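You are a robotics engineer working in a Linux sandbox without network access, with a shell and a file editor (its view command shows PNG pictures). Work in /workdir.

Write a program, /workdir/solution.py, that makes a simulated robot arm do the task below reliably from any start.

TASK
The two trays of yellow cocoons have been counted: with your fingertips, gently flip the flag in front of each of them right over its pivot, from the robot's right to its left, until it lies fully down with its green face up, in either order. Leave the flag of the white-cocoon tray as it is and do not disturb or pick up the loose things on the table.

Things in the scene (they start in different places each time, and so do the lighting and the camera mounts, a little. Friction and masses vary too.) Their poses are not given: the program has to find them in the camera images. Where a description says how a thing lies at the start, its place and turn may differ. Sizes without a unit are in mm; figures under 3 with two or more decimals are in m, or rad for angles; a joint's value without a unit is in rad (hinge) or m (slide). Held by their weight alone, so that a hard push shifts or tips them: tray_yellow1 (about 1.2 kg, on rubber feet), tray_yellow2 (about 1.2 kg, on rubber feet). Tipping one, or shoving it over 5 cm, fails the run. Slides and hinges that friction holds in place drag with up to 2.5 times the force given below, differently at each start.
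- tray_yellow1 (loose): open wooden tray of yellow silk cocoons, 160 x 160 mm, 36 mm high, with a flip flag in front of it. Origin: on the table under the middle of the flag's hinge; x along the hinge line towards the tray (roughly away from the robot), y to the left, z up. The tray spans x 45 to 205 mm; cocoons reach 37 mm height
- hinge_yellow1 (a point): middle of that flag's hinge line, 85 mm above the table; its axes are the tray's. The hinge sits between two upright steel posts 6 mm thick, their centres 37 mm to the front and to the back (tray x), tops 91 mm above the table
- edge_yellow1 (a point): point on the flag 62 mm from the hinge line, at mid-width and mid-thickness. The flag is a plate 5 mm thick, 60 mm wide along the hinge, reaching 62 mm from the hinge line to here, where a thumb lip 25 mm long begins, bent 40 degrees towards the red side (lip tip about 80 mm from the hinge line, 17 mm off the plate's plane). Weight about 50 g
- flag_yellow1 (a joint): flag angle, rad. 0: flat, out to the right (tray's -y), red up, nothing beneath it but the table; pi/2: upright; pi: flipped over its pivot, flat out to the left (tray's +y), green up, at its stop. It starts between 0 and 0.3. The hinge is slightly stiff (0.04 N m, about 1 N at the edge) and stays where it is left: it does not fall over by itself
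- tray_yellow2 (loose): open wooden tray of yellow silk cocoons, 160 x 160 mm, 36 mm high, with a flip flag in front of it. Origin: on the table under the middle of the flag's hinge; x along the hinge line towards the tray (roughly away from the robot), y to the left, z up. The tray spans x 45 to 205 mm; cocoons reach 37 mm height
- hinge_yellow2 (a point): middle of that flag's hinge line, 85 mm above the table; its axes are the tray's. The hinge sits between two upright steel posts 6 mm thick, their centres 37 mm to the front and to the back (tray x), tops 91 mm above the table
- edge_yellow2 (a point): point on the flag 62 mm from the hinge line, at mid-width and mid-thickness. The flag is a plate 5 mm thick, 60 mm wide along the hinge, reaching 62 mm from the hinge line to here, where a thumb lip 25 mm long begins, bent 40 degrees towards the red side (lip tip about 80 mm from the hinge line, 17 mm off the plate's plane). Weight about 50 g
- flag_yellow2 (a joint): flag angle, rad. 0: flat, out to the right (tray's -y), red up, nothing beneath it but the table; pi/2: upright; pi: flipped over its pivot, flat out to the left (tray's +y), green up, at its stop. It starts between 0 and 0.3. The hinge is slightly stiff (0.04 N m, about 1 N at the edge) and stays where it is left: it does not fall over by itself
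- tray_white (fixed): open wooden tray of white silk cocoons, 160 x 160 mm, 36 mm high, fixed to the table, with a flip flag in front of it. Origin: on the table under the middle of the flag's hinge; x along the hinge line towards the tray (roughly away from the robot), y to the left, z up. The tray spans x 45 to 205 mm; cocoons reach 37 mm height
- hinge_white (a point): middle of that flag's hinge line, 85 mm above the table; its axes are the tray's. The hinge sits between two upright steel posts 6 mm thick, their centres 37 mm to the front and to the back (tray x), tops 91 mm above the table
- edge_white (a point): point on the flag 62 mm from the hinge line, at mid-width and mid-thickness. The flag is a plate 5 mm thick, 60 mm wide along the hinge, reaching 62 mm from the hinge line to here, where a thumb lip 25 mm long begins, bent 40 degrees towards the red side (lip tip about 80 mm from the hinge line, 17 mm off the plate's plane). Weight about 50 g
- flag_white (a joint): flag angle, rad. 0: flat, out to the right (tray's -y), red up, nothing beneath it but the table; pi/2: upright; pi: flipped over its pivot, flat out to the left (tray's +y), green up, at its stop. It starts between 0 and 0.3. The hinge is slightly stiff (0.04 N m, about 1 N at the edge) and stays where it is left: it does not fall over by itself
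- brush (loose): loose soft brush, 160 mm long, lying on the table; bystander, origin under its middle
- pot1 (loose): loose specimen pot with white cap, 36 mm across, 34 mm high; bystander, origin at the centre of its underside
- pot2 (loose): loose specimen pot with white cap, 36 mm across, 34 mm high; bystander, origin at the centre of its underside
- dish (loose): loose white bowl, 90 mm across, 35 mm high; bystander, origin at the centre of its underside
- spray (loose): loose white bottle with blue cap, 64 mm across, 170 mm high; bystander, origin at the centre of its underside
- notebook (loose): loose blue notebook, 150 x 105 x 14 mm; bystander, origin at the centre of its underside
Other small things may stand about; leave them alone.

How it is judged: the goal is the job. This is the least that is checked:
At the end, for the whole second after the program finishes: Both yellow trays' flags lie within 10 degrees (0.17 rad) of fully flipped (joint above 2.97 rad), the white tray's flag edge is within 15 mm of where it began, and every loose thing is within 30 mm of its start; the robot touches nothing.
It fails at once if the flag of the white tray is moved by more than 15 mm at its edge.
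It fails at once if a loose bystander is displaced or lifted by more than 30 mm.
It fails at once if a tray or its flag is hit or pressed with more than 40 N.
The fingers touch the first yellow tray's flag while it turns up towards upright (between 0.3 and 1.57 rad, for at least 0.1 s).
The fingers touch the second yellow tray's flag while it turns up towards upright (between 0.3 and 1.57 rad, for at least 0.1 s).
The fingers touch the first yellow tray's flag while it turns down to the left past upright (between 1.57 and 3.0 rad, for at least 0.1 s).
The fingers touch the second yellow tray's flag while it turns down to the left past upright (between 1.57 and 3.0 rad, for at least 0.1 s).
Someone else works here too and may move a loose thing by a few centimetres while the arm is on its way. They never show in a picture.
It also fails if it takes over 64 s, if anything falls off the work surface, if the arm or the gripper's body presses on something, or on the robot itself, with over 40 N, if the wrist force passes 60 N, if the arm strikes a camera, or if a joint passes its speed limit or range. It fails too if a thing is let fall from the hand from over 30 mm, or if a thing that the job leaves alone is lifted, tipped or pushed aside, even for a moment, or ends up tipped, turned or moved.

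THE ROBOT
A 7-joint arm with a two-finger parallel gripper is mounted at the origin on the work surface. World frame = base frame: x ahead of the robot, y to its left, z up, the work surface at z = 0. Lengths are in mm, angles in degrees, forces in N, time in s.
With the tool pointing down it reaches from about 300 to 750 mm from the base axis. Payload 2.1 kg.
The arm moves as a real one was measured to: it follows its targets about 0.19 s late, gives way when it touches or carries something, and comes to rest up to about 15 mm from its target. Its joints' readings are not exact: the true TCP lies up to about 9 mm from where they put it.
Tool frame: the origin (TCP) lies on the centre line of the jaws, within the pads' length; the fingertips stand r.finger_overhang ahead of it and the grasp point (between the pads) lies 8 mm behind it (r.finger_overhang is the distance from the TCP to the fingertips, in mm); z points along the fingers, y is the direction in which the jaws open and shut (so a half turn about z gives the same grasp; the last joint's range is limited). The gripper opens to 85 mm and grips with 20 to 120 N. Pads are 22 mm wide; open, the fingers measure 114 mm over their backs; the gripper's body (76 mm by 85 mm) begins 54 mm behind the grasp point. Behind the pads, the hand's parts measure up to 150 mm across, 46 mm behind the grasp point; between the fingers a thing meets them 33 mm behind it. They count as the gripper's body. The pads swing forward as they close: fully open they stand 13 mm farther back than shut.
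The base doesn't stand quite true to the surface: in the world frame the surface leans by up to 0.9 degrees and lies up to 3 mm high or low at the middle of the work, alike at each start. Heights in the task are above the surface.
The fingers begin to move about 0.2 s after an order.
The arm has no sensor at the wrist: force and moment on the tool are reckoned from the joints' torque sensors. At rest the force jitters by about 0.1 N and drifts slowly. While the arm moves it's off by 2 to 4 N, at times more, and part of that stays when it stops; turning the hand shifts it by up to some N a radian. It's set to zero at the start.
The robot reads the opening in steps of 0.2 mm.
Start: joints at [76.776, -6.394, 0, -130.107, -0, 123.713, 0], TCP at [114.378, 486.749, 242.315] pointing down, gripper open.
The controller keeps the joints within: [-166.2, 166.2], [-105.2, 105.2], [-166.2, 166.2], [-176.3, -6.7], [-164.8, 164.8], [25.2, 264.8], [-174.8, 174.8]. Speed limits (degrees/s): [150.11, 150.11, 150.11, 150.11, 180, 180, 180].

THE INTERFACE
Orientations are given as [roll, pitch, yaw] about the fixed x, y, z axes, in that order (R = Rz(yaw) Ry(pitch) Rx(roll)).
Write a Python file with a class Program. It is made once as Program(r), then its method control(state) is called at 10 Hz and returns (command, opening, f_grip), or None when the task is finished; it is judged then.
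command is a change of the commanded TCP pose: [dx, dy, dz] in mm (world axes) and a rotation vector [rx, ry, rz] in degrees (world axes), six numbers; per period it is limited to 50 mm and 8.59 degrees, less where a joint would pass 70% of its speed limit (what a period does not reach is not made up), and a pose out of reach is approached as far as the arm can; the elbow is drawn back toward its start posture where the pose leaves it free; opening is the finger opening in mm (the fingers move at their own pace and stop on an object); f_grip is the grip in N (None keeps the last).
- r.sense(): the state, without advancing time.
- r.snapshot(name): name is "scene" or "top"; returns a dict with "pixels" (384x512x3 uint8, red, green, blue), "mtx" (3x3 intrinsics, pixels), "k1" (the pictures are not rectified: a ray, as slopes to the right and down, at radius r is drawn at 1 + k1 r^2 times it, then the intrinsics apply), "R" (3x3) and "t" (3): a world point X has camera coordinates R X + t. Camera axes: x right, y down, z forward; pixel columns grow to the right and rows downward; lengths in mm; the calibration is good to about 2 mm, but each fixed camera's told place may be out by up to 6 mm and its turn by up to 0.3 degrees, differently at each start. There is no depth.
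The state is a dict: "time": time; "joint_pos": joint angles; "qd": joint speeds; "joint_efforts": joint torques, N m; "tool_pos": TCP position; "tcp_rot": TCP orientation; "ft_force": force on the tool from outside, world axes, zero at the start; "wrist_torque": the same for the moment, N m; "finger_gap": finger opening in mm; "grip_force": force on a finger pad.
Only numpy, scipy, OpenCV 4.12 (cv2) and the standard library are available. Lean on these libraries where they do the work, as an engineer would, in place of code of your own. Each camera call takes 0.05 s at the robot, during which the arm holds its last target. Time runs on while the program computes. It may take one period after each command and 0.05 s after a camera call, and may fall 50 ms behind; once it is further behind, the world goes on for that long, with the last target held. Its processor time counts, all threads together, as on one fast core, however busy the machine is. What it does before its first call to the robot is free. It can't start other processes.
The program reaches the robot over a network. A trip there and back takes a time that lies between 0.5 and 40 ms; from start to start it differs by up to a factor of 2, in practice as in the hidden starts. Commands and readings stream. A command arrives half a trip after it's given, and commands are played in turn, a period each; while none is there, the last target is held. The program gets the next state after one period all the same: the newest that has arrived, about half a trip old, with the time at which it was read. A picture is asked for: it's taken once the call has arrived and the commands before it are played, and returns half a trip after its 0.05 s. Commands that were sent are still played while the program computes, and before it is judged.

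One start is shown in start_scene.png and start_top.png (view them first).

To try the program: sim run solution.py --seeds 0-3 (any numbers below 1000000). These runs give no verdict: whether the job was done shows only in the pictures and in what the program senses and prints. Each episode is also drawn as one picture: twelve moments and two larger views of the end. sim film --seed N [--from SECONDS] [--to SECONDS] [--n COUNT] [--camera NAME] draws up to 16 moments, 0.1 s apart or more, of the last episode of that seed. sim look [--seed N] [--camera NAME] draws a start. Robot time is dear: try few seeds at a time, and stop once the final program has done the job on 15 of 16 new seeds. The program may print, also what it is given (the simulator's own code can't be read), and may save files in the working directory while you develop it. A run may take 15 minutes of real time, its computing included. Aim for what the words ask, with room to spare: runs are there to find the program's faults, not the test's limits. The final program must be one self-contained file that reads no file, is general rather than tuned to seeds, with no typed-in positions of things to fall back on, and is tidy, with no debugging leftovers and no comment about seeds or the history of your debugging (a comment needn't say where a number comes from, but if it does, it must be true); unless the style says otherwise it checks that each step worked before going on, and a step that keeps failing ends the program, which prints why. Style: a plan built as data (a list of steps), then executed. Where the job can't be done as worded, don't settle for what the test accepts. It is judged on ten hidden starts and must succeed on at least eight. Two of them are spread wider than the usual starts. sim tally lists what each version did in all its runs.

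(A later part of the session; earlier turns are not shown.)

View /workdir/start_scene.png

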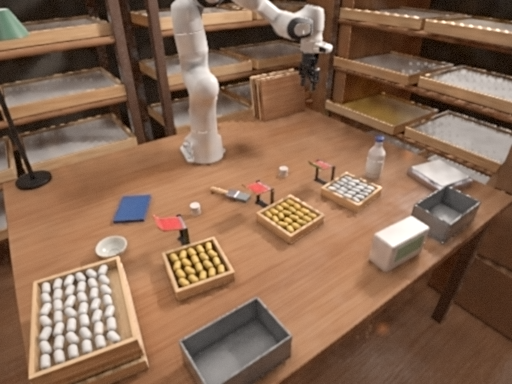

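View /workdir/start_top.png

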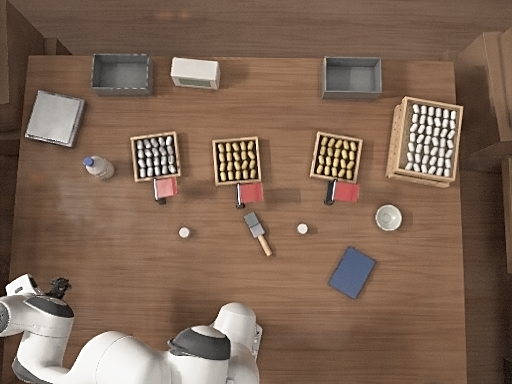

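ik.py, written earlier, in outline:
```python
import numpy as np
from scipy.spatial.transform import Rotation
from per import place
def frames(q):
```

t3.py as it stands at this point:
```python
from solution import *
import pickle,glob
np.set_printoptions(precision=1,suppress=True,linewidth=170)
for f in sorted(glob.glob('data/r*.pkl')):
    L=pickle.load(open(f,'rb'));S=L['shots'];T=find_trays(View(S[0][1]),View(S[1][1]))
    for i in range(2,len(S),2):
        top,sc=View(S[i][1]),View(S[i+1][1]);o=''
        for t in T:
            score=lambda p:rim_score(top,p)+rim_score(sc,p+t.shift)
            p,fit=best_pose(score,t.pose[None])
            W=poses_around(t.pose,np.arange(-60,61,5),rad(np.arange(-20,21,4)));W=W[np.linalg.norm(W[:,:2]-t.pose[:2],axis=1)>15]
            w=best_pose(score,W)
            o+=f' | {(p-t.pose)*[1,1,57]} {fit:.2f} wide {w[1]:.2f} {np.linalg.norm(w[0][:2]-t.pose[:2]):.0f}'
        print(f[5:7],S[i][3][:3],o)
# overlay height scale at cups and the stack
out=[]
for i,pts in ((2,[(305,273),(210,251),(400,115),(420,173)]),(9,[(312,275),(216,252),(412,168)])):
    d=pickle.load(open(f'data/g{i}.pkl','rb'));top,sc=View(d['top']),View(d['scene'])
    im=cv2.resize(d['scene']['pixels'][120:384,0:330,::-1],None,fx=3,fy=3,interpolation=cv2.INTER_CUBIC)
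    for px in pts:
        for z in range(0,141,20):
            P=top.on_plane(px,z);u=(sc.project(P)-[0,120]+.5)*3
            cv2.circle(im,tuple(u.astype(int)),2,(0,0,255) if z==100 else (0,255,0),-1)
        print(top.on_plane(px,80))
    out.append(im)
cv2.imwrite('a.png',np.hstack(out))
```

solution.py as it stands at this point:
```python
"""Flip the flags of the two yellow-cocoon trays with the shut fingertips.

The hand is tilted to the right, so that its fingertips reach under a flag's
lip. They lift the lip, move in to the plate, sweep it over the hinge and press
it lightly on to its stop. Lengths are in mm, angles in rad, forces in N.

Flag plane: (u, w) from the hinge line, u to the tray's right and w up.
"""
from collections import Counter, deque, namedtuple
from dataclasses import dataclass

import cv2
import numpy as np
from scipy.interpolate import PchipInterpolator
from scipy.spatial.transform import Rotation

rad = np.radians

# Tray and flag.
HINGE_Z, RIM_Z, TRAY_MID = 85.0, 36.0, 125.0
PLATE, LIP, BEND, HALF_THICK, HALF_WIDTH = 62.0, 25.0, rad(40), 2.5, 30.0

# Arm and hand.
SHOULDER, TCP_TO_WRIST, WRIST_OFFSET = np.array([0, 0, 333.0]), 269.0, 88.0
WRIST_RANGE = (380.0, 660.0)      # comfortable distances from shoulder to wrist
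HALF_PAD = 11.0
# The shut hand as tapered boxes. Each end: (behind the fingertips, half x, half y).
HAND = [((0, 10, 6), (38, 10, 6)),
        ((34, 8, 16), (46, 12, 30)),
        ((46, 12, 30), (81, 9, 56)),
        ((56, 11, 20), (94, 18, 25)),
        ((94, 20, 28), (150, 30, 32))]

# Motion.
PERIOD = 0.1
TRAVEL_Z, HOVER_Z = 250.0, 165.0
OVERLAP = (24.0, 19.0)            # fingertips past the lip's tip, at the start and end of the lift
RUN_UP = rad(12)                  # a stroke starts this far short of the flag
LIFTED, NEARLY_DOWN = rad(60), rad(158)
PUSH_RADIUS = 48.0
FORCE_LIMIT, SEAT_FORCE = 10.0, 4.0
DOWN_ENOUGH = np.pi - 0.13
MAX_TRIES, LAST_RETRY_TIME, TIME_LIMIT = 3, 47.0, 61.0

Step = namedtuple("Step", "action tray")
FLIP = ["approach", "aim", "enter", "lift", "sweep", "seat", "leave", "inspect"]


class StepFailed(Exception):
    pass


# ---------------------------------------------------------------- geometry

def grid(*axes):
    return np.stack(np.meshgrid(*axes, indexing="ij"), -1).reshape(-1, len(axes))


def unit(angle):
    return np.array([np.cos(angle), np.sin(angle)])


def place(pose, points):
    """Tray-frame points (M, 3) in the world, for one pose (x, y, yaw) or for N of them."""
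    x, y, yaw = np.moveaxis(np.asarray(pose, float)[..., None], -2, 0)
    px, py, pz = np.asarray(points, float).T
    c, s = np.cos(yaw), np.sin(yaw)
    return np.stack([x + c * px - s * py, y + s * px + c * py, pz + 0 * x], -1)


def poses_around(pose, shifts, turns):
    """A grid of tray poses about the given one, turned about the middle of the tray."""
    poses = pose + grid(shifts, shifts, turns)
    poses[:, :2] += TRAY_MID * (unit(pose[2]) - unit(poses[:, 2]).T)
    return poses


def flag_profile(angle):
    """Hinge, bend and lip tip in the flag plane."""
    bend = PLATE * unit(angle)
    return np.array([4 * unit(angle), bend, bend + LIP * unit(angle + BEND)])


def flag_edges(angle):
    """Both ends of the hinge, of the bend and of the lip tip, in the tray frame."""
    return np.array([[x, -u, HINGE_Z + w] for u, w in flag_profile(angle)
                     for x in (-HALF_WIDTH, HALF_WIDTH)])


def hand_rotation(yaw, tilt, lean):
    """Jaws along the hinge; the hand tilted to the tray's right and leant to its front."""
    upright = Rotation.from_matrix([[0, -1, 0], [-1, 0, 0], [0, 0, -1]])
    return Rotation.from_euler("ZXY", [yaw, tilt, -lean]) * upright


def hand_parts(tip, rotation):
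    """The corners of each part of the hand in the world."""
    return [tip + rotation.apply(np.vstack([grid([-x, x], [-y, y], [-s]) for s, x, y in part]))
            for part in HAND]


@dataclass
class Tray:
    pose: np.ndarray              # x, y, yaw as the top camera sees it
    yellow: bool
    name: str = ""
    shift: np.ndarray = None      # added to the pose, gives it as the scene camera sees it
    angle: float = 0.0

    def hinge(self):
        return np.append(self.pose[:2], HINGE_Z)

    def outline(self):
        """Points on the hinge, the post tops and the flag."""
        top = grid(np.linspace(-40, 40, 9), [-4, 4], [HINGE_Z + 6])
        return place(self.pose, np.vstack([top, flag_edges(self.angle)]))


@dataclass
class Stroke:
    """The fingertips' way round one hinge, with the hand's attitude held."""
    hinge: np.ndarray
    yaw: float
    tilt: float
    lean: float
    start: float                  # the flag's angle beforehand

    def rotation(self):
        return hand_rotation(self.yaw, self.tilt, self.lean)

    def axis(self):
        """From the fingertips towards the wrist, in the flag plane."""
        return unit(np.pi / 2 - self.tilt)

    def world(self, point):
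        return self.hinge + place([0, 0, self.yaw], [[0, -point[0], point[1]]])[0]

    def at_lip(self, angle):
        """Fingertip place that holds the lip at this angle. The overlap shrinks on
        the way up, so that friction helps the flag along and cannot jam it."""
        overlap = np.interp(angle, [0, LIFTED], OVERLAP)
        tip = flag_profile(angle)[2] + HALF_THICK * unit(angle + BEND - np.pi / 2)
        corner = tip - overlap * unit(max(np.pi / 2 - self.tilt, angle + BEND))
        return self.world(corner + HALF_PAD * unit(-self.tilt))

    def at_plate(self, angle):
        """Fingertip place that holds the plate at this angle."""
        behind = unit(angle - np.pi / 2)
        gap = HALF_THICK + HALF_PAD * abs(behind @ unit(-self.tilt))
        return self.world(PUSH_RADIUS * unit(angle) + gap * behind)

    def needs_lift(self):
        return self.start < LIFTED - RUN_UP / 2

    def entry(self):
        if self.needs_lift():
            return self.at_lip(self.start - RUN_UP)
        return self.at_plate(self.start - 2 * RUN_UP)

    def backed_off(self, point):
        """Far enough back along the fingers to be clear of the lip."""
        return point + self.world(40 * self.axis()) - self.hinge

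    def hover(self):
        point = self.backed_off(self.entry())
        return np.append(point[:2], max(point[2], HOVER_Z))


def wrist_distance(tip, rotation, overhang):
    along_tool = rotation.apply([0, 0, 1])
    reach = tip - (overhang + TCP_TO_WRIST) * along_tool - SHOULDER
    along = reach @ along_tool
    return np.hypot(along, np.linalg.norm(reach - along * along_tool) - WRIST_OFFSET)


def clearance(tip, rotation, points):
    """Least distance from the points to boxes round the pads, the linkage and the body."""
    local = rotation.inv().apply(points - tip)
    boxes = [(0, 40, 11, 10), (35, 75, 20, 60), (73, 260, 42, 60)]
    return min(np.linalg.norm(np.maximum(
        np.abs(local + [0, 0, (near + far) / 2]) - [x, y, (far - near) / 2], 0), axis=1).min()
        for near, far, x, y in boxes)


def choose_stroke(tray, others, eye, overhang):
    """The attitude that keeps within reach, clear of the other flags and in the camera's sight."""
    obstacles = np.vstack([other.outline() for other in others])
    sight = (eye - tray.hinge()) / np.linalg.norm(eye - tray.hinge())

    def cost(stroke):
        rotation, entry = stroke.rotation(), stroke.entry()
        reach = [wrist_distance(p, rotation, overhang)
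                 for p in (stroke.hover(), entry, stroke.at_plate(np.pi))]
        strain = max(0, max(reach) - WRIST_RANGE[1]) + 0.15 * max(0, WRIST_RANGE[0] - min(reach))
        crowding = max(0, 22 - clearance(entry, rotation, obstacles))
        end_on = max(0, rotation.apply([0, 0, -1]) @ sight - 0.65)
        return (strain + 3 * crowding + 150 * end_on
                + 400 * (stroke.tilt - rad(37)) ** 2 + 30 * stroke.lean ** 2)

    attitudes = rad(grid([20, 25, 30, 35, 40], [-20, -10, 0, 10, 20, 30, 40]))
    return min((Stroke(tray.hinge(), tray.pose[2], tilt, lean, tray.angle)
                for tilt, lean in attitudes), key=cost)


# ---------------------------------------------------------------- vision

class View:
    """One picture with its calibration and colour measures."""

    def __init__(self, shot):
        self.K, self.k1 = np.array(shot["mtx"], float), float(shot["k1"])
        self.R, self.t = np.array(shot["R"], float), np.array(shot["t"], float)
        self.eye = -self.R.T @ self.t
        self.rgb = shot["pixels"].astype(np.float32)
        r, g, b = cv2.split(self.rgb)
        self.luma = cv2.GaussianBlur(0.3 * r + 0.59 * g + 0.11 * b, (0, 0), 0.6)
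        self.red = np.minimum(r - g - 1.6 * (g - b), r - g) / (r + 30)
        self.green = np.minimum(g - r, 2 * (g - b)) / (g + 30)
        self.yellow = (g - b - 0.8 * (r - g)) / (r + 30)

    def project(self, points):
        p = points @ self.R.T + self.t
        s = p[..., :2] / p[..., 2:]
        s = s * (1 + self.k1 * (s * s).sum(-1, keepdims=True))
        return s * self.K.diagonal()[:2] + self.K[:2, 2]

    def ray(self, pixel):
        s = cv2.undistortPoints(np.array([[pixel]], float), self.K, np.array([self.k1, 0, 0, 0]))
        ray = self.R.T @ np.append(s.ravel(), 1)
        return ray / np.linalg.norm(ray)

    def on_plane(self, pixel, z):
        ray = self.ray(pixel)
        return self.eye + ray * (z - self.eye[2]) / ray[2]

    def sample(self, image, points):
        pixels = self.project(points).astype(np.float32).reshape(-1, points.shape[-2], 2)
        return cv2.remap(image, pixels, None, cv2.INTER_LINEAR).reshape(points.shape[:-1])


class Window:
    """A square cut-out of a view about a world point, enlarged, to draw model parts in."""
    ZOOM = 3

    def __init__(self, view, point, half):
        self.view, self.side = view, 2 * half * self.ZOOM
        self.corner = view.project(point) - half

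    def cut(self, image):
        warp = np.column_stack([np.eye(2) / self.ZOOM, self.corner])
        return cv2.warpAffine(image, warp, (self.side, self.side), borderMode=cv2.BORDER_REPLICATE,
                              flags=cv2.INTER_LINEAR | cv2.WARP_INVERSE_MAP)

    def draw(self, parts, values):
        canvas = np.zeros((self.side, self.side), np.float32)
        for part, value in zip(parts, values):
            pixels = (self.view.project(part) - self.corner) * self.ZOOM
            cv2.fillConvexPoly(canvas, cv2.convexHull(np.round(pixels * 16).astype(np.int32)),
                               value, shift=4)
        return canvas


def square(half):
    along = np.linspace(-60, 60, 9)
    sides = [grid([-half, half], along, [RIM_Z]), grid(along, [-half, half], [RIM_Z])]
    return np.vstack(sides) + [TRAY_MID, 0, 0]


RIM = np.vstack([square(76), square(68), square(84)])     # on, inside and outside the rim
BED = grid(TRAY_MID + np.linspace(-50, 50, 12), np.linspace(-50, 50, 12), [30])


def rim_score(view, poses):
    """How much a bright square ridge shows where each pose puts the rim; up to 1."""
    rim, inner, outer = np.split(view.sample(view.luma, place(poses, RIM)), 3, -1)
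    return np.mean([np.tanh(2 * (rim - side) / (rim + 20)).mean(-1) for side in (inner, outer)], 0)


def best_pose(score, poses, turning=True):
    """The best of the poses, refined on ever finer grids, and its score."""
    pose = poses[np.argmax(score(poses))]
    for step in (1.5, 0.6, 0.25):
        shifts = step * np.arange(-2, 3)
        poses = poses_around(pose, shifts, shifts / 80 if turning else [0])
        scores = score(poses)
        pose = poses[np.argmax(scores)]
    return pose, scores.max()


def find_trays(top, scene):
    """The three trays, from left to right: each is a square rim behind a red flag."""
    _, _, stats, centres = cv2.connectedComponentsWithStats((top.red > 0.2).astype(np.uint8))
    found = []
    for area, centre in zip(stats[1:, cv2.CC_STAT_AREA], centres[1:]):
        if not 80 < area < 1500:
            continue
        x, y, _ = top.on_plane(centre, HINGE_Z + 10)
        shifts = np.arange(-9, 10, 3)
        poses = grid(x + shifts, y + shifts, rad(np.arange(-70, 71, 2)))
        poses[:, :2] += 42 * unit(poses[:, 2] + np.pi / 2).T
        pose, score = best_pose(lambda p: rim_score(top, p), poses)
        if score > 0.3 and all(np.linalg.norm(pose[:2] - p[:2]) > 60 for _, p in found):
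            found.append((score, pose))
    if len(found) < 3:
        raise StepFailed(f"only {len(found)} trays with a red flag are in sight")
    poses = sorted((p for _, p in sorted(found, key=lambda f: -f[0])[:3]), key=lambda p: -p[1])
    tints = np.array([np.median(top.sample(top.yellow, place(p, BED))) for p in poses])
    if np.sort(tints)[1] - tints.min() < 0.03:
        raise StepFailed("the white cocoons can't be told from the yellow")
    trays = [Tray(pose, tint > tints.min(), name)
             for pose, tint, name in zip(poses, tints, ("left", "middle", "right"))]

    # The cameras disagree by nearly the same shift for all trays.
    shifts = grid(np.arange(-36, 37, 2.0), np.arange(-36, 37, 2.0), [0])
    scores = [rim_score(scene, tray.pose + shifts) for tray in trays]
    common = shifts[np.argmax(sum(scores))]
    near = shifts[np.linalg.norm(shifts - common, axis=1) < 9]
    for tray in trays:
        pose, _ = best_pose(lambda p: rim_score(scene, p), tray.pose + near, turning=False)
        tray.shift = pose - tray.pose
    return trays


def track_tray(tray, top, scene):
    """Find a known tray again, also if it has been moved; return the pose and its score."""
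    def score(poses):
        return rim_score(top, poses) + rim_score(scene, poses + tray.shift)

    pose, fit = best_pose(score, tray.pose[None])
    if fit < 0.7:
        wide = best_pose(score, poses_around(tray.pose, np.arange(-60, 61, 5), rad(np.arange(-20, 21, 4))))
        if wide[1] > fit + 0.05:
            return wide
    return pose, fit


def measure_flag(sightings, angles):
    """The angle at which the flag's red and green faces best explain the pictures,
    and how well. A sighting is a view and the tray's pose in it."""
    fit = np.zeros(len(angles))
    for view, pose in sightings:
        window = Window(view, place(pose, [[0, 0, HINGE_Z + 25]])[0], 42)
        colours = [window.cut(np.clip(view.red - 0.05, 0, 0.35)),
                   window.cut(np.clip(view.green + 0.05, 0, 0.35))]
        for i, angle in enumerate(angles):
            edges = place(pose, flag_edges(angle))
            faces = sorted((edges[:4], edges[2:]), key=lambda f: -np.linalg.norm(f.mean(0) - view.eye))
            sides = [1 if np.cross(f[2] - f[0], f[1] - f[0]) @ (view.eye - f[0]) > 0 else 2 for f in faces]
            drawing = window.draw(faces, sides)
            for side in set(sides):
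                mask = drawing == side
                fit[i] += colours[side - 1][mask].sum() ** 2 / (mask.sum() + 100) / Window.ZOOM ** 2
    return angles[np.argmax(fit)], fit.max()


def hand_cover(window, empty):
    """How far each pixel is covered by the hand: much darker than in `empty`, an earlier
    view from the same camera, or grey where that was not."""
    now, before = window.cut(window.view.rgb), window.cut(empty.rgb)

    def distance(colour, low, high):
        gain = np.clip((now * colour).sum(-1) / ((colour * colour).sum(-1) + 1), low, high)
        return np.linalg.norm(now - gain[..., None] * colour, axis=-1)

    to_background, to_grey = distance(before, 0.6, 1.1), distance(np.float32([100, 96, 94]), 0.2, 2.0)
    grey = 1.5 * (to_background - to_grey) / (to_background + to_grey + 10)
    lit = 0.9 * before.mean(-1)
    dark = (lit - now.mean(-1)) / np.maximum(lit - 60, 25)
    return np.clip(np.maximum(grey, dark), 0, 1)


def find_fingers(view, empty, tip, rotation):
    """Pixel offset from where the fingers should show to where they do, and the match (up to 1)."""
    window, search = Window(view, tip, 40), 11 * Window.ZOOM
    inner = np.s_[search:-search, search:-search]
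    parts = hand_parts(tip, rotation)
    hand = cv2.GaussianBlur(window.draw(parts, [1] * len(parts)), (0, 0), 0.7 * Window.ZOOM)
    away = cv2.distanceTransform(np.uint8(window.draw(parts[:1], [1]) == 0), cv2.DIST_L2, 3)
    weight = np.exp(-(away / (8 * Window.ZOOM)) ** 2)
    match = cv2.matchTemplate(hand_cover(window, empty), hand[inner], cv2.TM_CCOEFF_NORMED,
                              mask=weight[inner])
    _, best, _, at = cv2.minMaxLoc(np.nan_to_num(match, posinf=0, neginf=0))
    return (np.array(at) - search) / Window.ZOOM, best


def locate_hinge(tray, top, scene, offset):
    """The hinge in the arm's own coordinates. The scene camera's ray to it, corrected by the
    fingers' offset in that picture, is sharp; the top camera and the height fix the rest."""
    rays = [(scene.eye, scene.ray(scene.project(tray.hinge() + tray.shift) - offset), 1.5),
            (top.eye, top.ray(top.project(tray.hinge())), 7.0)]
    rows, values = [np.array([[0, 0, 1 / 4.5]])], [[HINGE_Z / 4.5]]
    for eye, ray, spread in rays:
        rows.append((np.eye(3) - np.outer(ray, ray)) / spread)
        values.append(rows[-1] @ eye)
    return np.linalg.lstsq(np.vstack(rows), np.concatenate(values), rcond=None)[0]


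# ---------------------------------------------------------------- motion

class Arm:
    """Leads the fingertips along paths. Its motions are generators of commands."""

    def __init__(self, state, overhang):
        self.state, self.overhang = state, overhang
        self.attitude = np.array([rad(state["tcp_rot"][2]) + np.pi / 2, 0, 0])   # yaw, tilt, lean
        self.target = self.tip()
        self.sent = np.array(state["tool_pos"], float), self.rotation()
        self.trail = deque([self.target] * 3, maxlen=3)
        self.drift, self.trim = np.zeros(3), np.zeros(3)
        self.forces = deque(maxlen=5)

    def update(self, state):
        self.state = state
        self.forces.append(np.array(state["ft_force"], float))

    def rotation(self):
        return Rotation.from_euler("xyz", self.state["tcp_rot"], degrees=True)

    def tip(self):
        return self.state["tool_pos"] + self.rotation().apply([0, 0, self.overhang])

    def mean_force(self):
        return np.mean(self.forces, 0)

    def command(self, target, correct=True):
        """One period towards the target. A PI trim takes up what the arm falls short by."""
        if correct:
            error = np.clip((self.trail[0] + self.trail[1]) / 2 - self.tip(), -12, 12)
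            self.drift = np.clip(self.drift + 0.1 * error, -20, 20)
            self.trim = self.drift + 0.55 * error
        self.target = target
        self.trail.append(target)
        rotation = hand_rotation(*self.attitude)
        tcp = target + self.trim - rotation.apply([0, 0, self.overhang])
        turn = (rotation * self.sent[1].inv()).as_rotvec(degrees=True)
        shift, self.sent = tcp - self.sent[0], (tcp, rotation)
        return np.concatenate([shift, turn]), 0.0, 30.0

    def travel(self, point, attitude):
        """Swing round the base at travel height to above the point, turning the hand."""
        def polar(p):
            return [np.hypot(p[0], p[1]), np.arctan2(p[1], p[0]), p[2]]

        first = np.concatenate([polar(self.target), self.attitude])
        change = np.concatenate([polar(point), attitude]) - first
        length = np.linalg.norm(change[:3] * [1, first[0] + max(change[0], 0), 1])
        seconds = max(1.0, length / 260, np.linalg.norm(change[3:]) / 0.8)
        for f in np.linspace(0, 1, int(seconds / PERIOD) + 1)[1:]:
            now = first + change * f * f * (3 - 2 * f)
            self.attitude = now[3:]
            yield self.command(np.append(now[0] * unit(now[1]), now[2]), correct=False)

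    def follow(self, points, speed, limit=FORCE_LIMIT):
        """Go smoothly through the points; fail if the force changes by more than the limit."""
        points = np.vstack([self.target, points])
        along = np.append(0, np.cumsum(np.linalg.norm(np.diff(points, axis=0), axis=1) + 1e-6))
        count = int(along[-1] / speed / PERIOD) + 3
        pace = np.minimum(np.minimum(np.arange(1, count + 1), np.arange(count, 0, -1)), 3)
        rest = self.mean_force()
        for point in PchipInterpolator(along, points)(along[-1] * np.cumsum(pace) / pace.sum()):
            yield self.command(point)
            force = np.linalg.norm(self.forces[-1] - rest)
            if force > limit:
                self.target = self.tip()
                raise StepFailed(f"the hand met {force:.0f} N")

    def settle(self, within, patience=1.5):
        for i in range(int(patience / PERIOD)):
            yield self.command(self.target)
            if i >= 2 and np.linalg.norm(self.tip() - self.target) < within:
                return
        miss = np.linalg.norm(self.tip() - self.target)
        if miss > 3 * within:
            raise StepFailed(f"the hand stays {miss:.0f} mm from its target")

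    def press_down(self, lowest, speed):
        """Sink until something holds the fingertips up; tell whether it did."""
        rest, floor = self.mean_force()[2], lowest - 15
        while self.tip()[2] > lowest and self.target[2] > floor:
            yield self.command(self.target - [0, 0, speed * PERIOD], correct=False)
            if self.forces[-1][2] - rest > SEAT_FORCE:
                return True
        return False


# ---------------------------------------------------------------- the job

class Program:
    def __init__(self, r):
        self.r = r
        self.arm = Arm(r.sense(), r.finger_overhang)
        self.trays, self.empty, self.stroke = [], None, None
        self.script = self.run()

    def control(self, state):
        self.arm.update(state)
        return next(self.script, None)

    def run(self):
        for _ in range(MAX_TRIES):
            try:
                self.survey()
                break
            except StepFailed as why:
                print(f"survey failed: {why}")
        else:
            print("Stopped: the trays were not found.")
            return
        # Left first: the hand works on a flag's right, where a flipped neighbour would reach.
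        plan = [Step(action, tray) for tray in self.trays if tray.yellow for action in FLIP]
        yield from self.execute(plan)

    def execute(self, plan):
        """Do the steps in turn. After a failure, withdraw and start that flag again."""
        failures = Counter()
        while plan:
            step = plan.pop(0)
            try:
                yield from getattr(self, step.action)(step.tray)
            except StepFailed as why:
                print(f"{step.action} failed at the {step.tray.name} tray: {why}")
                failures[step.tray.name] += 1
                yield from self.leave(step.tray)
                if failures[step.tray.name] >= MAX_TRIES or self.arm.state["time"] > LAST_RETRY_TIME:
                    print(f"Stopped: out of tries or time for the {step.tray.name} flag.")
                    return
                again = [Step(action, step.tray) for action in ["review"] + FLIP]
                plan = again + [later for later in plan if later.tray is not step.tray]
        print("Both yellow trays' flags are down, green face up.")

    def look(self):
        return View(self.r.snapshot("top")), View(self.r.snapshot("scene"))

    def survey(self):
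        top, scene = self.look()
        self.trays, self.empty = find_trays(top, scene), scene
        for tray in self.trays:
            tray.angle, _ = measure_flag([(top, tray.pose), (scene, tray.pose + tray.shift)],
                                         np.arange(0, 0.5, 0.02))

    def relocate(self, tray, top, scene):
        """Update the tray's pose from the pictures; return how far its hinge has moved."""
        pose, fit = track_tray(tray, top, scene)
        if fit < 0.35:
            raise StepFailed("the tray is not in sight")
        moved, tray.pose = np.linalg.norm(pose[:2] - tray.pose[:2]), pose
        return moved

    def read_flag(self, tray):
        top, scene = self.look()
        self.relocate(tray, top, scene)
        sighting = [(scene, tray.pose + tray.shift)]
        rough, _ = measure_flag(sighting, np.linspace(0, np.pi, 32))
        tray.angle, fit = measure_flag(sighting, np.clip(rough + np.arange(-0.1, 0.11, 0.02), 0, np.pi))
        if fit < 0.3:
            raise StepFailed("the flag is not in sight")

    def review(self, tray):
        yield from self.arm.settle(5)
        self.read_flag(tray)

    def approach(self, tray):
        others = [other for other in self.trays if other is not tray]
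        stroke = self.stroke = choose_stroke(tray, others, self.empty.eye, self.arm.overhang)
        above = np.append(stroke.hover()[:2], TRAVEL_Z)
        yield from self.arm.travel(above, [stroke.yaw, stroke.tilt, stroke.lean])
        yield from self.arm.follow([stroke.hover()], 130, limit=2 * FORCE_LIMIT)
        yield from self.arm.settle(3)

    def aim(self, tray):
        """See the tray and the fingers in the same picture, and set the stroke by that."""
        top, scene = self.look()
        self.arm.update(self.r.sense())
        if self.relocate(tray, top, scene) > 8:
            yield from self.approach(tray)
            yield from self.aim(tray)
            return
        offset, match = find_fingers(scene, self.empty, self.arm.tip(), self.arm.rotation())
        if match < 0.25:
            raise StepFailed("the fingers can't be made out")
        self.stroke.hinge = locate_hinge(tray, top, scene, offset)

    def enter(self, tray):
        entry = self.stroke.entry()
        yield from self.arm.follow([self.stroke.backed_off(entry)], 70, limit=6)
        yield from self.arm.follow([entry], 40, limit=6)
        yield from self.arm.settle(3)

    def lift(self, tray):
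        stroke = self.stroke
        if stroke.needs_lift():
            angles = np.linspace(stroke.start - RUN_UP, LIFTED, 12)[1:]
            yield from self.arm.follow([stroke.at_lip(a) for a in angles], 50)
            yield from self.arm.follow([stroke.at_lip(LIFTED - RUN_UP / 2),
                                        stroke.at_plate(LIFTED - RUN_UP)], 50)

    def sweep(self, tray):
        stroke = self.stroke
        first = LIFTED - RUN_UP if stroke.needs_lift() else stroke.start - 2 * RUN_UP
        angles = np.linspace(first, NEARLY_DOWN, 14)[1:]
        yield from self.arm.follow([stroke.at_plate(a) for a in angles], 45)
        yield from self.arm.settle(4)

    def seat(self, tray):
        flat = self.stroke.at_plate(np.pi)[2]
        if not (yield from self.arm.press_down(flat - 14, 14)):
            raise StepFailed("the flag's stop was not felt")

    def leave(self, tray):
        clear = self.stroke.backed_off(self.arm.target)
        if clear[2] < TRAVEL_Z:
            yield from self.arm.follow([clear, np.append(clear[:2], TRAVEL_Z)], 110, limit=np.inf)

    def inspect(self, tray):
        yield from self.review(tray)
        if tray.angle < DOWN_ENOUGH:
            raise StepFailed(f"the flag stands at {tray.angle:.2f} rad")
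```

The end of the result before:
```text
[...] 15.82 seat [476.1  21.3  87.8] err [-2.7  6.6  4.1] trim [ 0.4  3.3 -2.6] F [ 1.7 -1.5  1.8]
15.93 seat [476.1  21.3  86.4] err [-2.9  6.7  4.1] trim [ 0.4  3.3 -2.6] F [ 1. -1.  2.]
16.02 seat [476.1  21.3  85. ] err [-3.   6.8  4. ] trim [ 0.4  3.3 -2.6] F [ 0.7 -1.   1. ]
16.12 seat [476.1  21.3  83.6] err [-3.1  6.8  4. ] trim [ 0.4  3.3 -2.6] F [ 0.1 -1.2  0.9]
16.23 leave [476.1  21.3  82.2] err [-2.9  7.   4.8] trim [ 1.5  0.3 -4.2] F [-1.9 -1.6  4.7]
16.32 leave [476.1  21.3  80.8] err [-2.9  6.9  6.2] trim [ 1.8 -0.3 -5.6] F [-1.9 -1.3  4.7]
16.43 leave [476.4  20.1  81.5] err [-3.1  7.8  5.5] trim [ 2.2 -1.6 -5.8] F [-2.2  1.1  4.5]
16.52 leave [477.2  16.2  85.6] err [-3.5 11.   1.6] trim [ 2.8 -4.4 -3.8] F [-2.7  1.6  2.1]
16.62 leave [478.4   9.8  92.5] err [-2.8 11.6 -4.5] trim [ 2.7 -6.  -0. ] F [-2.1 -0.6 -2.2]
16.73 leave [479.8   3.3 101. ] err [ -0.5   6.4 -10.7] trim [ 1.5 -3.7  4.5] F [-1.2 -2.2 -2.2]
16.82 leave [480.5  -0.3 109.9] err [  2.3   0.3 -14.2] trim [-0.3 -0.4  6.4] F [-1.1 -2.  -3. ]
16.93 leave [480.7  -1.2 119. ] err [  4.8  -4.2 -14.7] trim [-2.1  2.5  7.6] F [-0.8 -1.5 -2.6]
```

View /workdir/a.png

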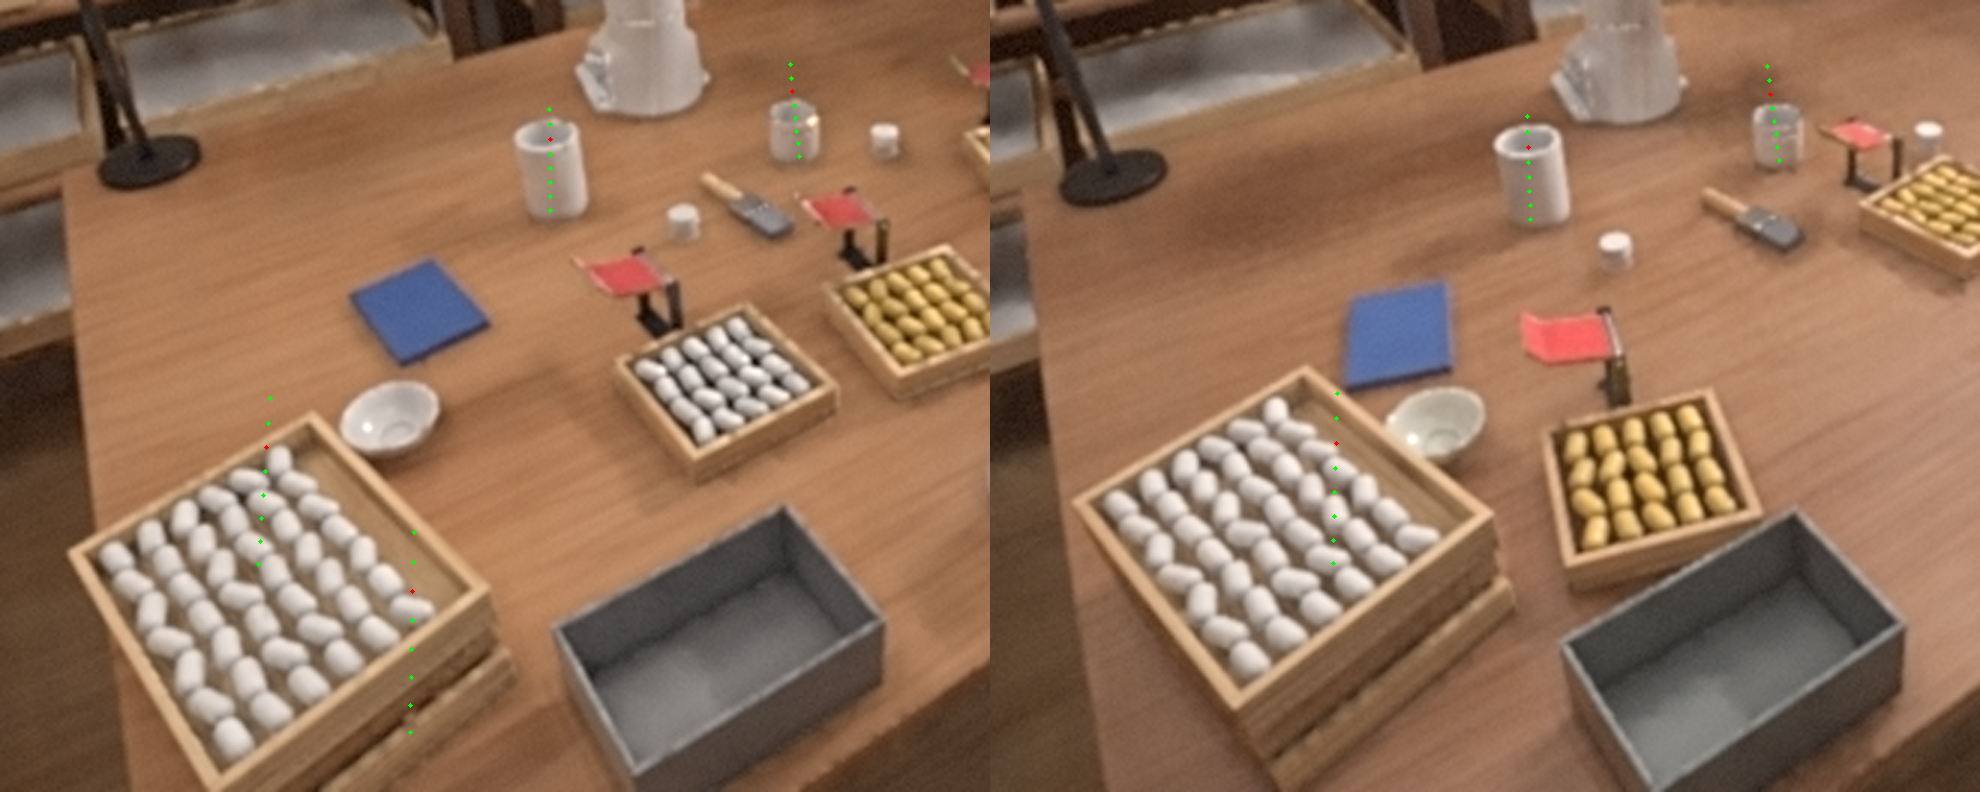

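```bash
cd /workdir; cat > t4.py <<'E'
from solution import *
import pickle
from scipy.optimize import minimize
np.set_printoptions(precision=0,suppress=True,linewidth=170)
d=pickle.load(open('data/g9.pkl','rb'));top,sc=View(d['top']),View(d['scene'])
im=cv2.resize(d['top']['pixels'][80:230,370:500,::-1],None,fx=6,fy=6,interpolation=cv2.INTER_CUBIC)
for px in ((105,242.5),(167.5,291),(83,353),(28.5,287)):
    for z in range(80,181,20):
        P=sc.on_plane(px,z);u=(top.project(P)-[370,80]+.5)*6
        cv2.circle(im,tuple(u.astype(int)),3,(0,0,255) if z==140 else (0,255,0),-1)
    print(sc.on_plane(px,130))
rows=[]
for i in range(14):
    d=pickle.load(open(f'data/g{i}.pkl','rb'));top,sc=View(d['top']),View(d['scene'])
    T=find_trays(top,sc);t=T[2];t.angle=0.0
    k=choose_stroke(t,T[:2],sc.eye,11)
    X=np.dstack([grid(np.arange(750,350,-2.),np.arange(-250,-700,-2.),[130.]).reshape(200,225,3)])
    uv=top.project(X).astype(np.float32);r=cv2.remap(d['top']['pixels'][...,::-1].copy(),uv,None,1)
    for s in range(60,200,10):
        for a in np.linspace(0,6.28,24):
            R=42 if s>90 else 20
            p=k.entry()+k.rotation().apply([R*np.cos(a),(R if s>90 else 55)*np.sin(a),-s])
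            if p[2]<150: cv2.circle(r,(int((-250-p[1])/2),int((750-p[0])/2)),1,(0,0,255) if p[2]<135 else (0,255,0),-1)
    rows.append(r)
rows.append(rows[0]*0)
cv2.imwrite('a.png',im);cv2.imwrite('b.png',np.vstack([np.hstack(rows[i:i+5]) for i in (0,5,10)]))
E
python3 t4.py
```

View /workdir/a.png

View /workdir/b.png

```text
[ 492. -566.  130.]
[ 732. -498.  130.]
[ 777. -682.  130.]
[ 542. -749.  130.]
```

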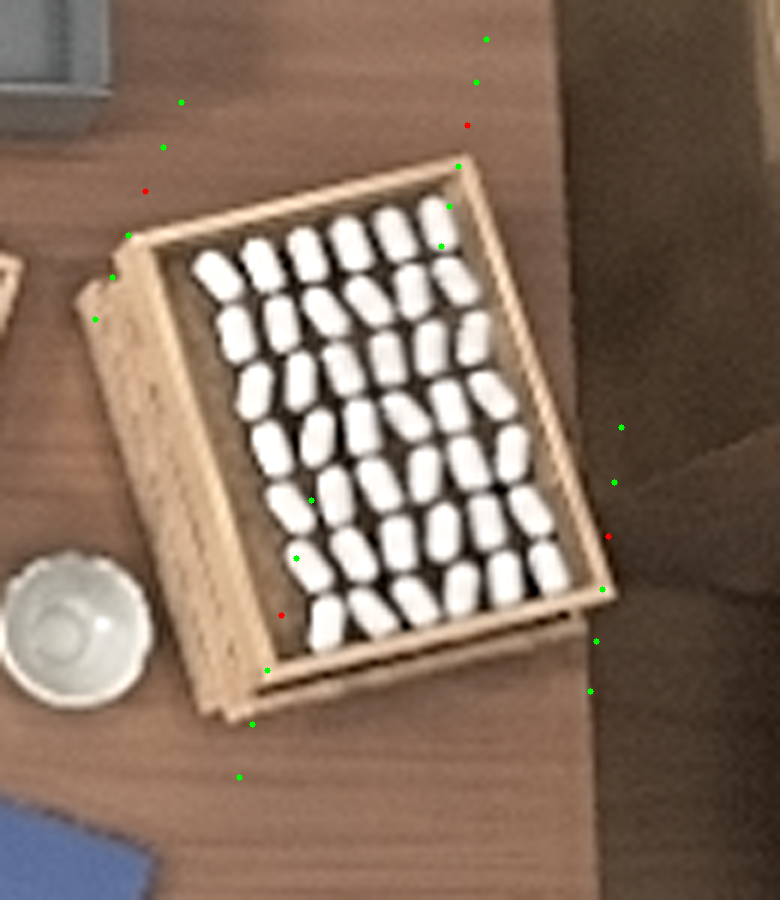

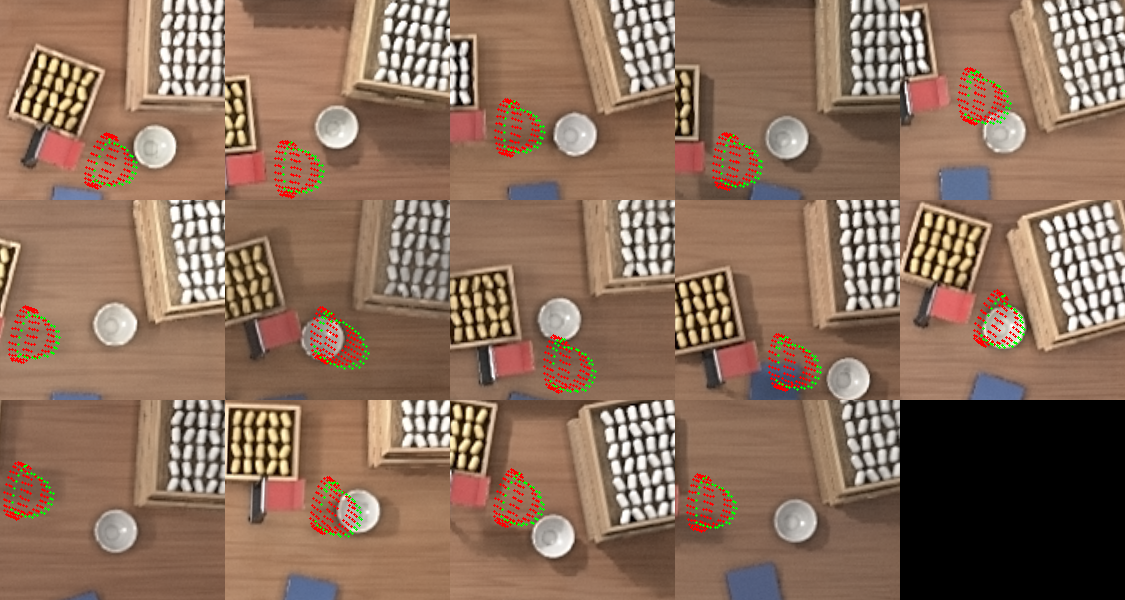

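```bash
cd /workdir; python3 - <<'E'
s=open('solution.py').read()
def rep(a,b):
    global s
    assert s.count(a)==1,a
    s=s.replace(a,b)
def between(a,b,new):
    global s
    i=s.index(a);j=s.index(b,i);s=s[:i]+new+s[j:]
rep('from dataclasses import dataclass','from dataclasses import dataclass, field')
rep('from collections import Counter, deque, namedtuple','from collections import deque, namedtuple')
between('# Motion.','Step = namedtuple','''# Motion.
PERIOD, GRIP = 0.1, 20.0
TRAVEL_Z, HOVER_Z = 250.0, 165.0
OVERLAP = (22.0, 19.0)            # fingertips past the lip's tip, at the start and end of the lift
RUN_UP = rad(11)                  # the lift starts this far short of the flag
LIFTED, NEARLY_DOWN = rad(60), rad(158)
PUSH_RADIUS = 48.0

# Checks.
ENTRY_FORCE, PUSH_FORCE, SEAT_FORCE = 6.0, 10.0, 4.0
DOWN_ENOUGH = np.pi - 0.1
MOVED = 8.0                       # a tray that shifts more than this is approached anew
MAX_TRIES, LAST_RETRY_TIME = 4, 48.0

''')
rep('''    angle: float = 0.0

''','''    angle: float = 0.0
    failed: list = field(default_factory=list)    # the (tilt, lean) of each failed try

''')
rep('''        return np.append(point[:2], max(point[2], HOVER_Z))
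''','''        return raised(point, HOVER_Z)
''')
rep('''def place(pose''','''def raised(point, z):
    return np.append(point[:2], max(point[2], z))


def place(pose''')
between('''        reach = [wrist_distance''','''        strain =''','''        reach = [wrist_distance(raised(p, z), rotation, overhang)
                 for p in (stroke.backed_off(entry), stroke.at_plate(np.pi)) for z in (0, TRAVEL_Z)]
''')
rep('''        return (strain + 3 * crowding + 150 * end_on
''','''        tried = tray.failed.count((stroke.tilt, stroke.lean))
        return (strain + 3 * crowding + 150 * end_on + 15 * tried
''')
between('''    pose, fit = best_pose(score, tray.pose[None])''','def measure_flag','''    wide = poses_around(tray.pose, np.arange(-60, 61, 4), rad(np.arange(-20, 21, 4)))
    return best_pose(score, wide)


''')
between('    def command(self','        self.target = target','''    def command(self, target, correct=(True, True, True)):
        """One period towards the target. On the axes to correct, a PI trim takes up what
        the arm falls short of the target it had two and a half periods ago."""
        error = np.clip((self.trail[0] + self.trail[1]) / 2 - self.tip(), -12, 12) * correct
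        self.drift = np.clip(self.drift + 0.1 * error, -20, 20)
        self.trim = np.where(correct, self.drift + 0.55 * error, self.trim)
''')
rep('0.0, 30.0\n','0.0, GRIP\n')
between('''        self.target = self.tip()
        self.sent''','    def update','''        self.forces = deque(maxlen=5)
        self.restart()

    def restart(self):
        """Take the arm's present pose as the commanded one."""
        self.sent = np.array(self.state["tool_pos"], float), self.rotation()
        self.drift, self.trim = np.zeros(3), np.zeros(3)
        self.hold(self.tip())

    def hold(self, point):
        """Give up the path in hand and make this point the target."""
        self.target, self.trail = point, deque([point] * 3, maxlen=3)

''')
rep("now[2]), correct=False)","now[2]), correct=(False,) * 3)")
rep('"""Swing round the base at travel height to above the point, turning the hand."""','"""Swing round the base to the point, turning the hand on the way."""')
rep('limit=FORCE_LIMIT):','limit):')
rep('''                self.target = self.tip()
''','''                self.hold(self.tip())
''')
rep('''        if miss > 3 * within:
''','''        if miss > 3 * within:
            self.restart()
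''')
rep('''correct=False)
            if self.forces[-1][2] - rest > SEAT_FORCE:
''','''correct=(True, True, False))
            if self.forces[-1][2] - rest > SEAT_FORCE:
                self.hold(self.tip() + [0, 0, 6])
                yield self.command(self.target)
''')
between('    def execute(self','    def look','''    def execute(self, plan):
        """Do the steps in turn. After a failure, withdraw and start that flag again."""
        while plan:
            action, tray = plan.pop(0)
            try:
                yield from getattr(self, action)(tray)
            except StepFailed as why:
                print(f"{action} failed at the {tray.name} tray: {why}")
                tray.failed.append((self.stroke.tilt, self.stroke.lean))
                yield from self.leave(tray)
                if len(tray.failed) >= MAX_TRIES or self.arm.state["time"] > LAST_RETRY_TIME:
                    print(f"Stopped: out of tries or time for the {tray.name} flag.")
                    return
                again = [Step(action, tray) for action in ["review"] + FLIP]
                plan = again + [step for step in plan if step.tray is not tray]
        print("Both yellow trays' flags are down, green face up.")

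''')
s=s[:s.index('    def look')]+'''    def look(self):
        views = View(self.r.snapshot("top")), View(self.r.snapshot("scene"))
        self.arm.update(self.r.sense())
        return views

    def survey(self):
        top, scene = self.look()
        self.trays, self.empty = find_trays(top, scene), scene
        for tray in self.trays:
            tray.angle, _ = measure_flag([(top, tray.pose), (scene, tray.pose + tray.shift)],
                                         np.arange(0, 0.5, 0.02))

    def relocate(self, tray, top, scene):
        """Update the tray's pose from the pictures; return how far its hinge has moved."""
        pose, fit = track_tray(tray, top, scene)
        if fit < 0.35:
            raise StepFailed(f"the {tray.name} tray is not in sight")
        moved, tray.pose = np.linalg.norm(pose[:2] - tray.pose[:2]), pose
        return moved

    def review(self, tray):
        """With the hand out of the way, see where the tray is and how its flag stands."""
        yield from self.arm.settle(6)
        top, scene = self.look()
        self.relocate(tray, top, scene)
        tray.angle, fit = read_flag(scene, tray)
        if fit < 0.2:
            raise StepFailed("the flag is not in sight")

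    def approach(self, tray):
        others = [other for other in self.trays if other is not tray]
        stroke = self.stroke = choose_stroke(tray, others, self.empty.eye, self.arm.overhang)
        yield from self.arm.travel(raised(stroke.hover(), TRAVEL_Z), [stroke.yaw, stroke.tilt, stroke.lean])
        yield from self.arm.follow([stroke.hover()], 130, 2 * PUSH_FORCE)
        yield from self.arm.settle(4)

    def aim(self, tray):
        """See the tray and the fingers in the same picture, and set the stroke by that."""
        yield self.arm.command(self.arm.target)
        top, scene = self.look()
        for loose in (other for other in self.trays if other.yellow):
            moved = self.relocate(loose, top, scene)
            if moved > MOVED and np.linalg.norm(loose.hinge() - self.arm.tip()) < 200:
                raise StepFailed(f"the {loose.name} tray has been moved by {moved:.0f} mm")
        offset, match = find_fingers(scene, self.empty, self.arm.tip(), self.arm.rotation())
        hinge = locate_hinge(tray, top, scene, offset)
        if match < 0.7 or np.linalg.norm(hinge - tray.hinge()) > 35:
            raise StepFailed("the fingers can't be made out")
        self.stroke.hinge = hinge

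    def enter(self, tray):
        """Slide the fingertips in behind the flag without touching it."""
        entry = self.stroke.entry()
        yield from self.arm.follow([self.stroke.backed_off(entry)], 70, ENTRY_FORCE)
        yield from self.arm.follow([entry], 40, ENTRY_FORCE)
        yield from self.arm.settle(3)
        moved = self.relocate(tray, *self.look())
        if moved > MOVED:
            raise StepFailed(f"the tray has been moved by {moved:.0f} mm")

    def lift(self, tray):
        """Raise the flag by its lip, then ease off and move in from the lip to the plate."""
        stroke = self.stroke
        if not stroke.needs_lift():
            return
        angles = np.linspace(stroke.start - RUN_UP, LIFTED, 12)[1:]
        yield from self.arm.follow([stroke.at_lip(a) for a in angles], 45, PUSH_FORCE)
        angle, fit = read_flag(View(self.r.snapshot("scene")), tray)
        if angle < LIFTED / 2 and fit > 1:
            raise StepFailed(f"the flag still lies at {angle:.2f} rad")
        inwards = [stroke.at_lip(LIFTED - RUN_UP / 2), stroke.at_plate(stroke.sweep_start())]
        yield from self.arm.follow(inwards, 40, PUSH_FORCE)

    def sweep(self, tray):
        angles = np.linspace(self.stroke.sweep_start(), NEARLY_DOWN, 14)[1:]
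        yield from self.arm.follow([self.stroke.at_plate(a) for a in angles], 40, PUSH_FORCE)
        yield from self.arm.settle(5)

    def seat(self, tray):
        flat = self.stroke.at_plate(np.pi)[2]
        if not (yield from self.arm.press_down(flat - 16, 12)):
            raise StepFailed("the flag's stop was not felt")

    def leave(self, tray):
        """Draw back along the fingers, which is free from any point of the stroke, and rise."""
        clear = self.stroke.backed_off(self.arm.target)
        if clear[2] < TRAVEL_Z:
            yield from self.arm.follow([clear, raised(clear, TRAVEL_Z)], 110, np.inf)

    def inspect(self, tray):
        yield from self.review(tray)
        if tray.angle < DOWN_ENOUGH:
            raise StepFailed(f"the flag stands at {tray.angle:.2f} rad")
'''
rep('''def hand_cover''','''def read_flag(scene, tray):
    """The flag's angle, anywhere in its range, from the scene camera, and the fit."""
    sighting = [(scene, tray.pose + tray.shift)]
    rough, _ = measure_flag(sighting, np.linspace(0, np.pi, 32))
    return measure_flag(sighting, np.clip(rough + np.arange(-0.1, 0.11, 0.02), 0, np.pi))


def hand_cover''')
between('    def entry(self)','    def backed_off','''    def sweep_start(self):
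        return LIFTED - RUN_UP if self.needs_lift() else self.start - 2 * RUN_UP

    def entry(self):
        if self.needs_lift():
            return self.at_lip(self.start - RUN_UP)
        return self.at_plate(self.sweep_start())

''')
open('solution.py','w').write(s)
E
cat > t5.py <<'E'
from solution import *
import ik,pickle,glob,time
np.set_printoptions(precision=0,suppress=True,linewidth=170)
rng=np.random.default_rng(0);eye=np.array([1250,-600,720.])
for x in (380,500,640):
  for y in (-370,0,400):
    for yaw in (-40,0,35):
        t=Tray(np.array([x,y,rad(yaw)],float),True);t.angle=0.
        far=Tray(np.array([0,2000,0.]),False)
        k=choose_stroke(t,[far],eye,11);R=k.rotation();Q=[];E=[];W=[]
        q=ik.q0.copy();P=k.hover();q[0]=np.arctan2(P[1],P[0]);q[6]=q[0]+1.57-rad(yaw)
        for P in (raised(k.hover(),250),k.hover(),k.backed_off(k.entry()),k.entry(),k.at_lip(1),k.at_plate(3.14),raised(k.at_plate(3.14),250)):
            q,e,w=ik.ik(P-R.apply([0,0,11]),R,q);Q.append(np.degrees(q));E.append(e);W.append(w)
        print((x,y,yaw),np.degrees([k.tilt,k.lean]),np.min(Q,0),np.max(Q,0),'e%.0f w%.0f-%.0f z%.0f'%(max(E),min(W),max(W),k.entry()[2]))
bad=n=0
for f in sorted(glob.glob('data/r*.pkl')):
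    L=pickle.load(open(f,'rb'));S=L['shots'];T=find_trays(View(S[0][1]),View(S[1][1]))
    for i in range(2,len(S),2):
        top,sc=View(S[i][1]),View(S[i+1][1])
        for t in T:
            if not t.yellow: continue
            p0=t.pose;t.pose=poses_around(p0,[0],[rad(rng.uniform(-15,15))])[0]+np.r_[rng.uniform(-40,40,2),0]
            t0=time.time();p,fit=track_tray(t,top,sc);dt=time.time()-t0;t.pose=p0;n+=1
            if np.linalg.norm(p[:2]-p0[:2])>3: print(f,i,(p-p0)*[1,1,57],fit)
print(n,dt)
E
python3 t5.py
```

```text
(380, -370, -40) [35.  0.] [ -69.    3.   -0. -124.   30.   98.   40.] [ -52.   27.    0. -106.   43.  125.   59.] e0 w476-557 z59
(380, -370, 0) [35. 10.] [ -63.    9.   -0. -117.   25.   81.   20.] [-54.  42.   0. -74.  31. 112.  29.] e0 w509-660 z59
(380, -370, 35) [30. 40.] [ -63.   12.   -0. -115.   36.   77.  -17.] [-61.  50.  -0. -67.  37. 103.   2.] e0 w520-675 z59
(380, 0, -40) [ 35. -20.] [ -40.  -24.   -0. -155.   33.   99.   53.] [ -13.    3.    0. -146.   56.  130.   85.] e0 w320-369 z59
(380, 0, 0) [35.  0.] [ -34.  -23.   -0. -153.   29.  101.   31.] [ -10.    8.    0. -135.   49.  131.   59.] e0 w329-424 z59
(380, 0, 35) [40. 30.] [ -34.  -25.   -0. -156.   42.   97.   -3.] [ -21.   18.    0. -128.   58.  121.   19.] e0 w312-458 z59
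(380, 400, -40) [ 35. -10.] [  45.  -34.   -0. -166.   42.  161.   49.] [  51.   15.    0. -131.  128.  170.  135.] e0 w260-443 z59
(380, 400, 0) [35. 10.] [  32.  -25.   -0. -155.   47.  150.   30.] [  52.   14.    0. -134.  106.  168.  101.] e0 w319-432 z59
(380, 400, 35) [30. 30.] [  28.  -13.   -0. -145.   61.  146.    0.] [  51.   14.    0. -138.  114.  162.   56.] e0 w371-410 z59
(500, -370, -40) [35.  0.] [ -59.   16.   -0. -108.   33.  100.   49.] [-44.  36.   0. -93.  44. 124.  68.] e0 w549-602 z59
(500, -370, 0) [35. 30.] [ -59.   11.   -0. -115.   44.   97.   12.] [-48.  45.   0. -80.  56. 122.  29.] e0 w517-643 z59
(500, -370, 35) [20. 40.] [ -54.   16.   -0. -109.   40.   86.  -17.] [-51.  55.   0. -57.  46. 113.   5.] e0 w543-695 z59
(500, 0, -40) [ 35. -10.] [ -29.  -15.   -0. -146.   40.  115.   55.] [  -7.   11.    0. -134.   62.  140.   89.] e0 w370-430 z59
(500, 0, 0) [35. 10.] [ -28.  -10.   -0. -139.   39.  111.   29.] [  -7.   18.    0. -126.   60.  138.   57.] e0 w402-471 z59
(500, 0, 35) [35. 30.] [ -27.   -9.   -0. -139.   44.  103.    3.] [ -14.   28.    0. -111.   60.  126.   22.] e0 w404-536 z59
(500, 400, -40) [ 35. -10.] [  33.  -15.   -0. -147.   44.  155.   66.] [  40.   25.    0. -117.  102.  164.  128.] e0 w364-508 z59
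(500, 400, 0) [35. 10.] [  24.   -5.   -0. -136.   46.  144.   44.] [  41.   24.    0. -120.   85.  161.   95.] e0 w419-497 z59
(500, 400, 35) [35. 40.] [  21.    1.   -0. -131.   78.  144.   -5.] [  41.   26.    0. -124.  120.  158.   29.] e0 w444-476 z59
(640, -370, -40) [35. 10.] [-49.  27.  -0. -93.  40. 114.  54.] [-34.  43.   0. -86.  50. 135.  76.] e0 w605-626 z59
(640, -370, 0) [30. 40.] [ -50.   21.   -0. -103.   52.  111.   10.] [-38.  53.   0. -71.  71. 132.  31.] e0 w567-666 z59
(640, -370, 35) [20. 40.] [-53.  74.   0. -16.   6.  64.  16.] [-46. 112.  39.  34.  49.  92.  37.] e55 w623-719 z59
(640, 0, -40) [35.  0.] [ -19.   -1.   -0. -130.   44.  131.   58.] [  -2.   25.    0. -115.   67.  149.   95.] e0 w448-517 z59
(640, 0, 0) [35. 20.] [ -22.    7.   -0. -120.   47.  121.   30.] [  -4.   30.    0. -110.   68.  143.   56.] e0 w497-540 z59
(640, 0, 35) [35. 40.] [ -23.    9.   -0. -119.   54.  106.    2.] [-12.  43.   0. -89.  70. 125.  23.] e0 w502-617 z59
(640, 400, -40) [35.  0.] [  29.    3.   -0. -128.   25.  155.   79.] [ 34.  40.   0. -97.  87. 171. 142.] e0 w458-589 z59
(640, 400, 0) [35. 20.] [  21.   12.   -0. -116.   42.  152.   44.] [  36.   38.    0. -100.   85.  166.   95.] e0 w512-579 z59
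(640, 400, 35) [35. 40.] [  16.   19.   -0. -109.   68.  137.   13.] [ 31.  42.   0. -98.  97. 151.  38.] e0 w544-585 z59
data/r2.pkl 4 [ 1.  4. -1.] 0.6052428
data/r2.pkl 6 [ 1.  5. -1.] 0.86638814
data/r2.pkl 8 [ 1.  5. -1.] 0.8760492
36 0.1558690071105957
```

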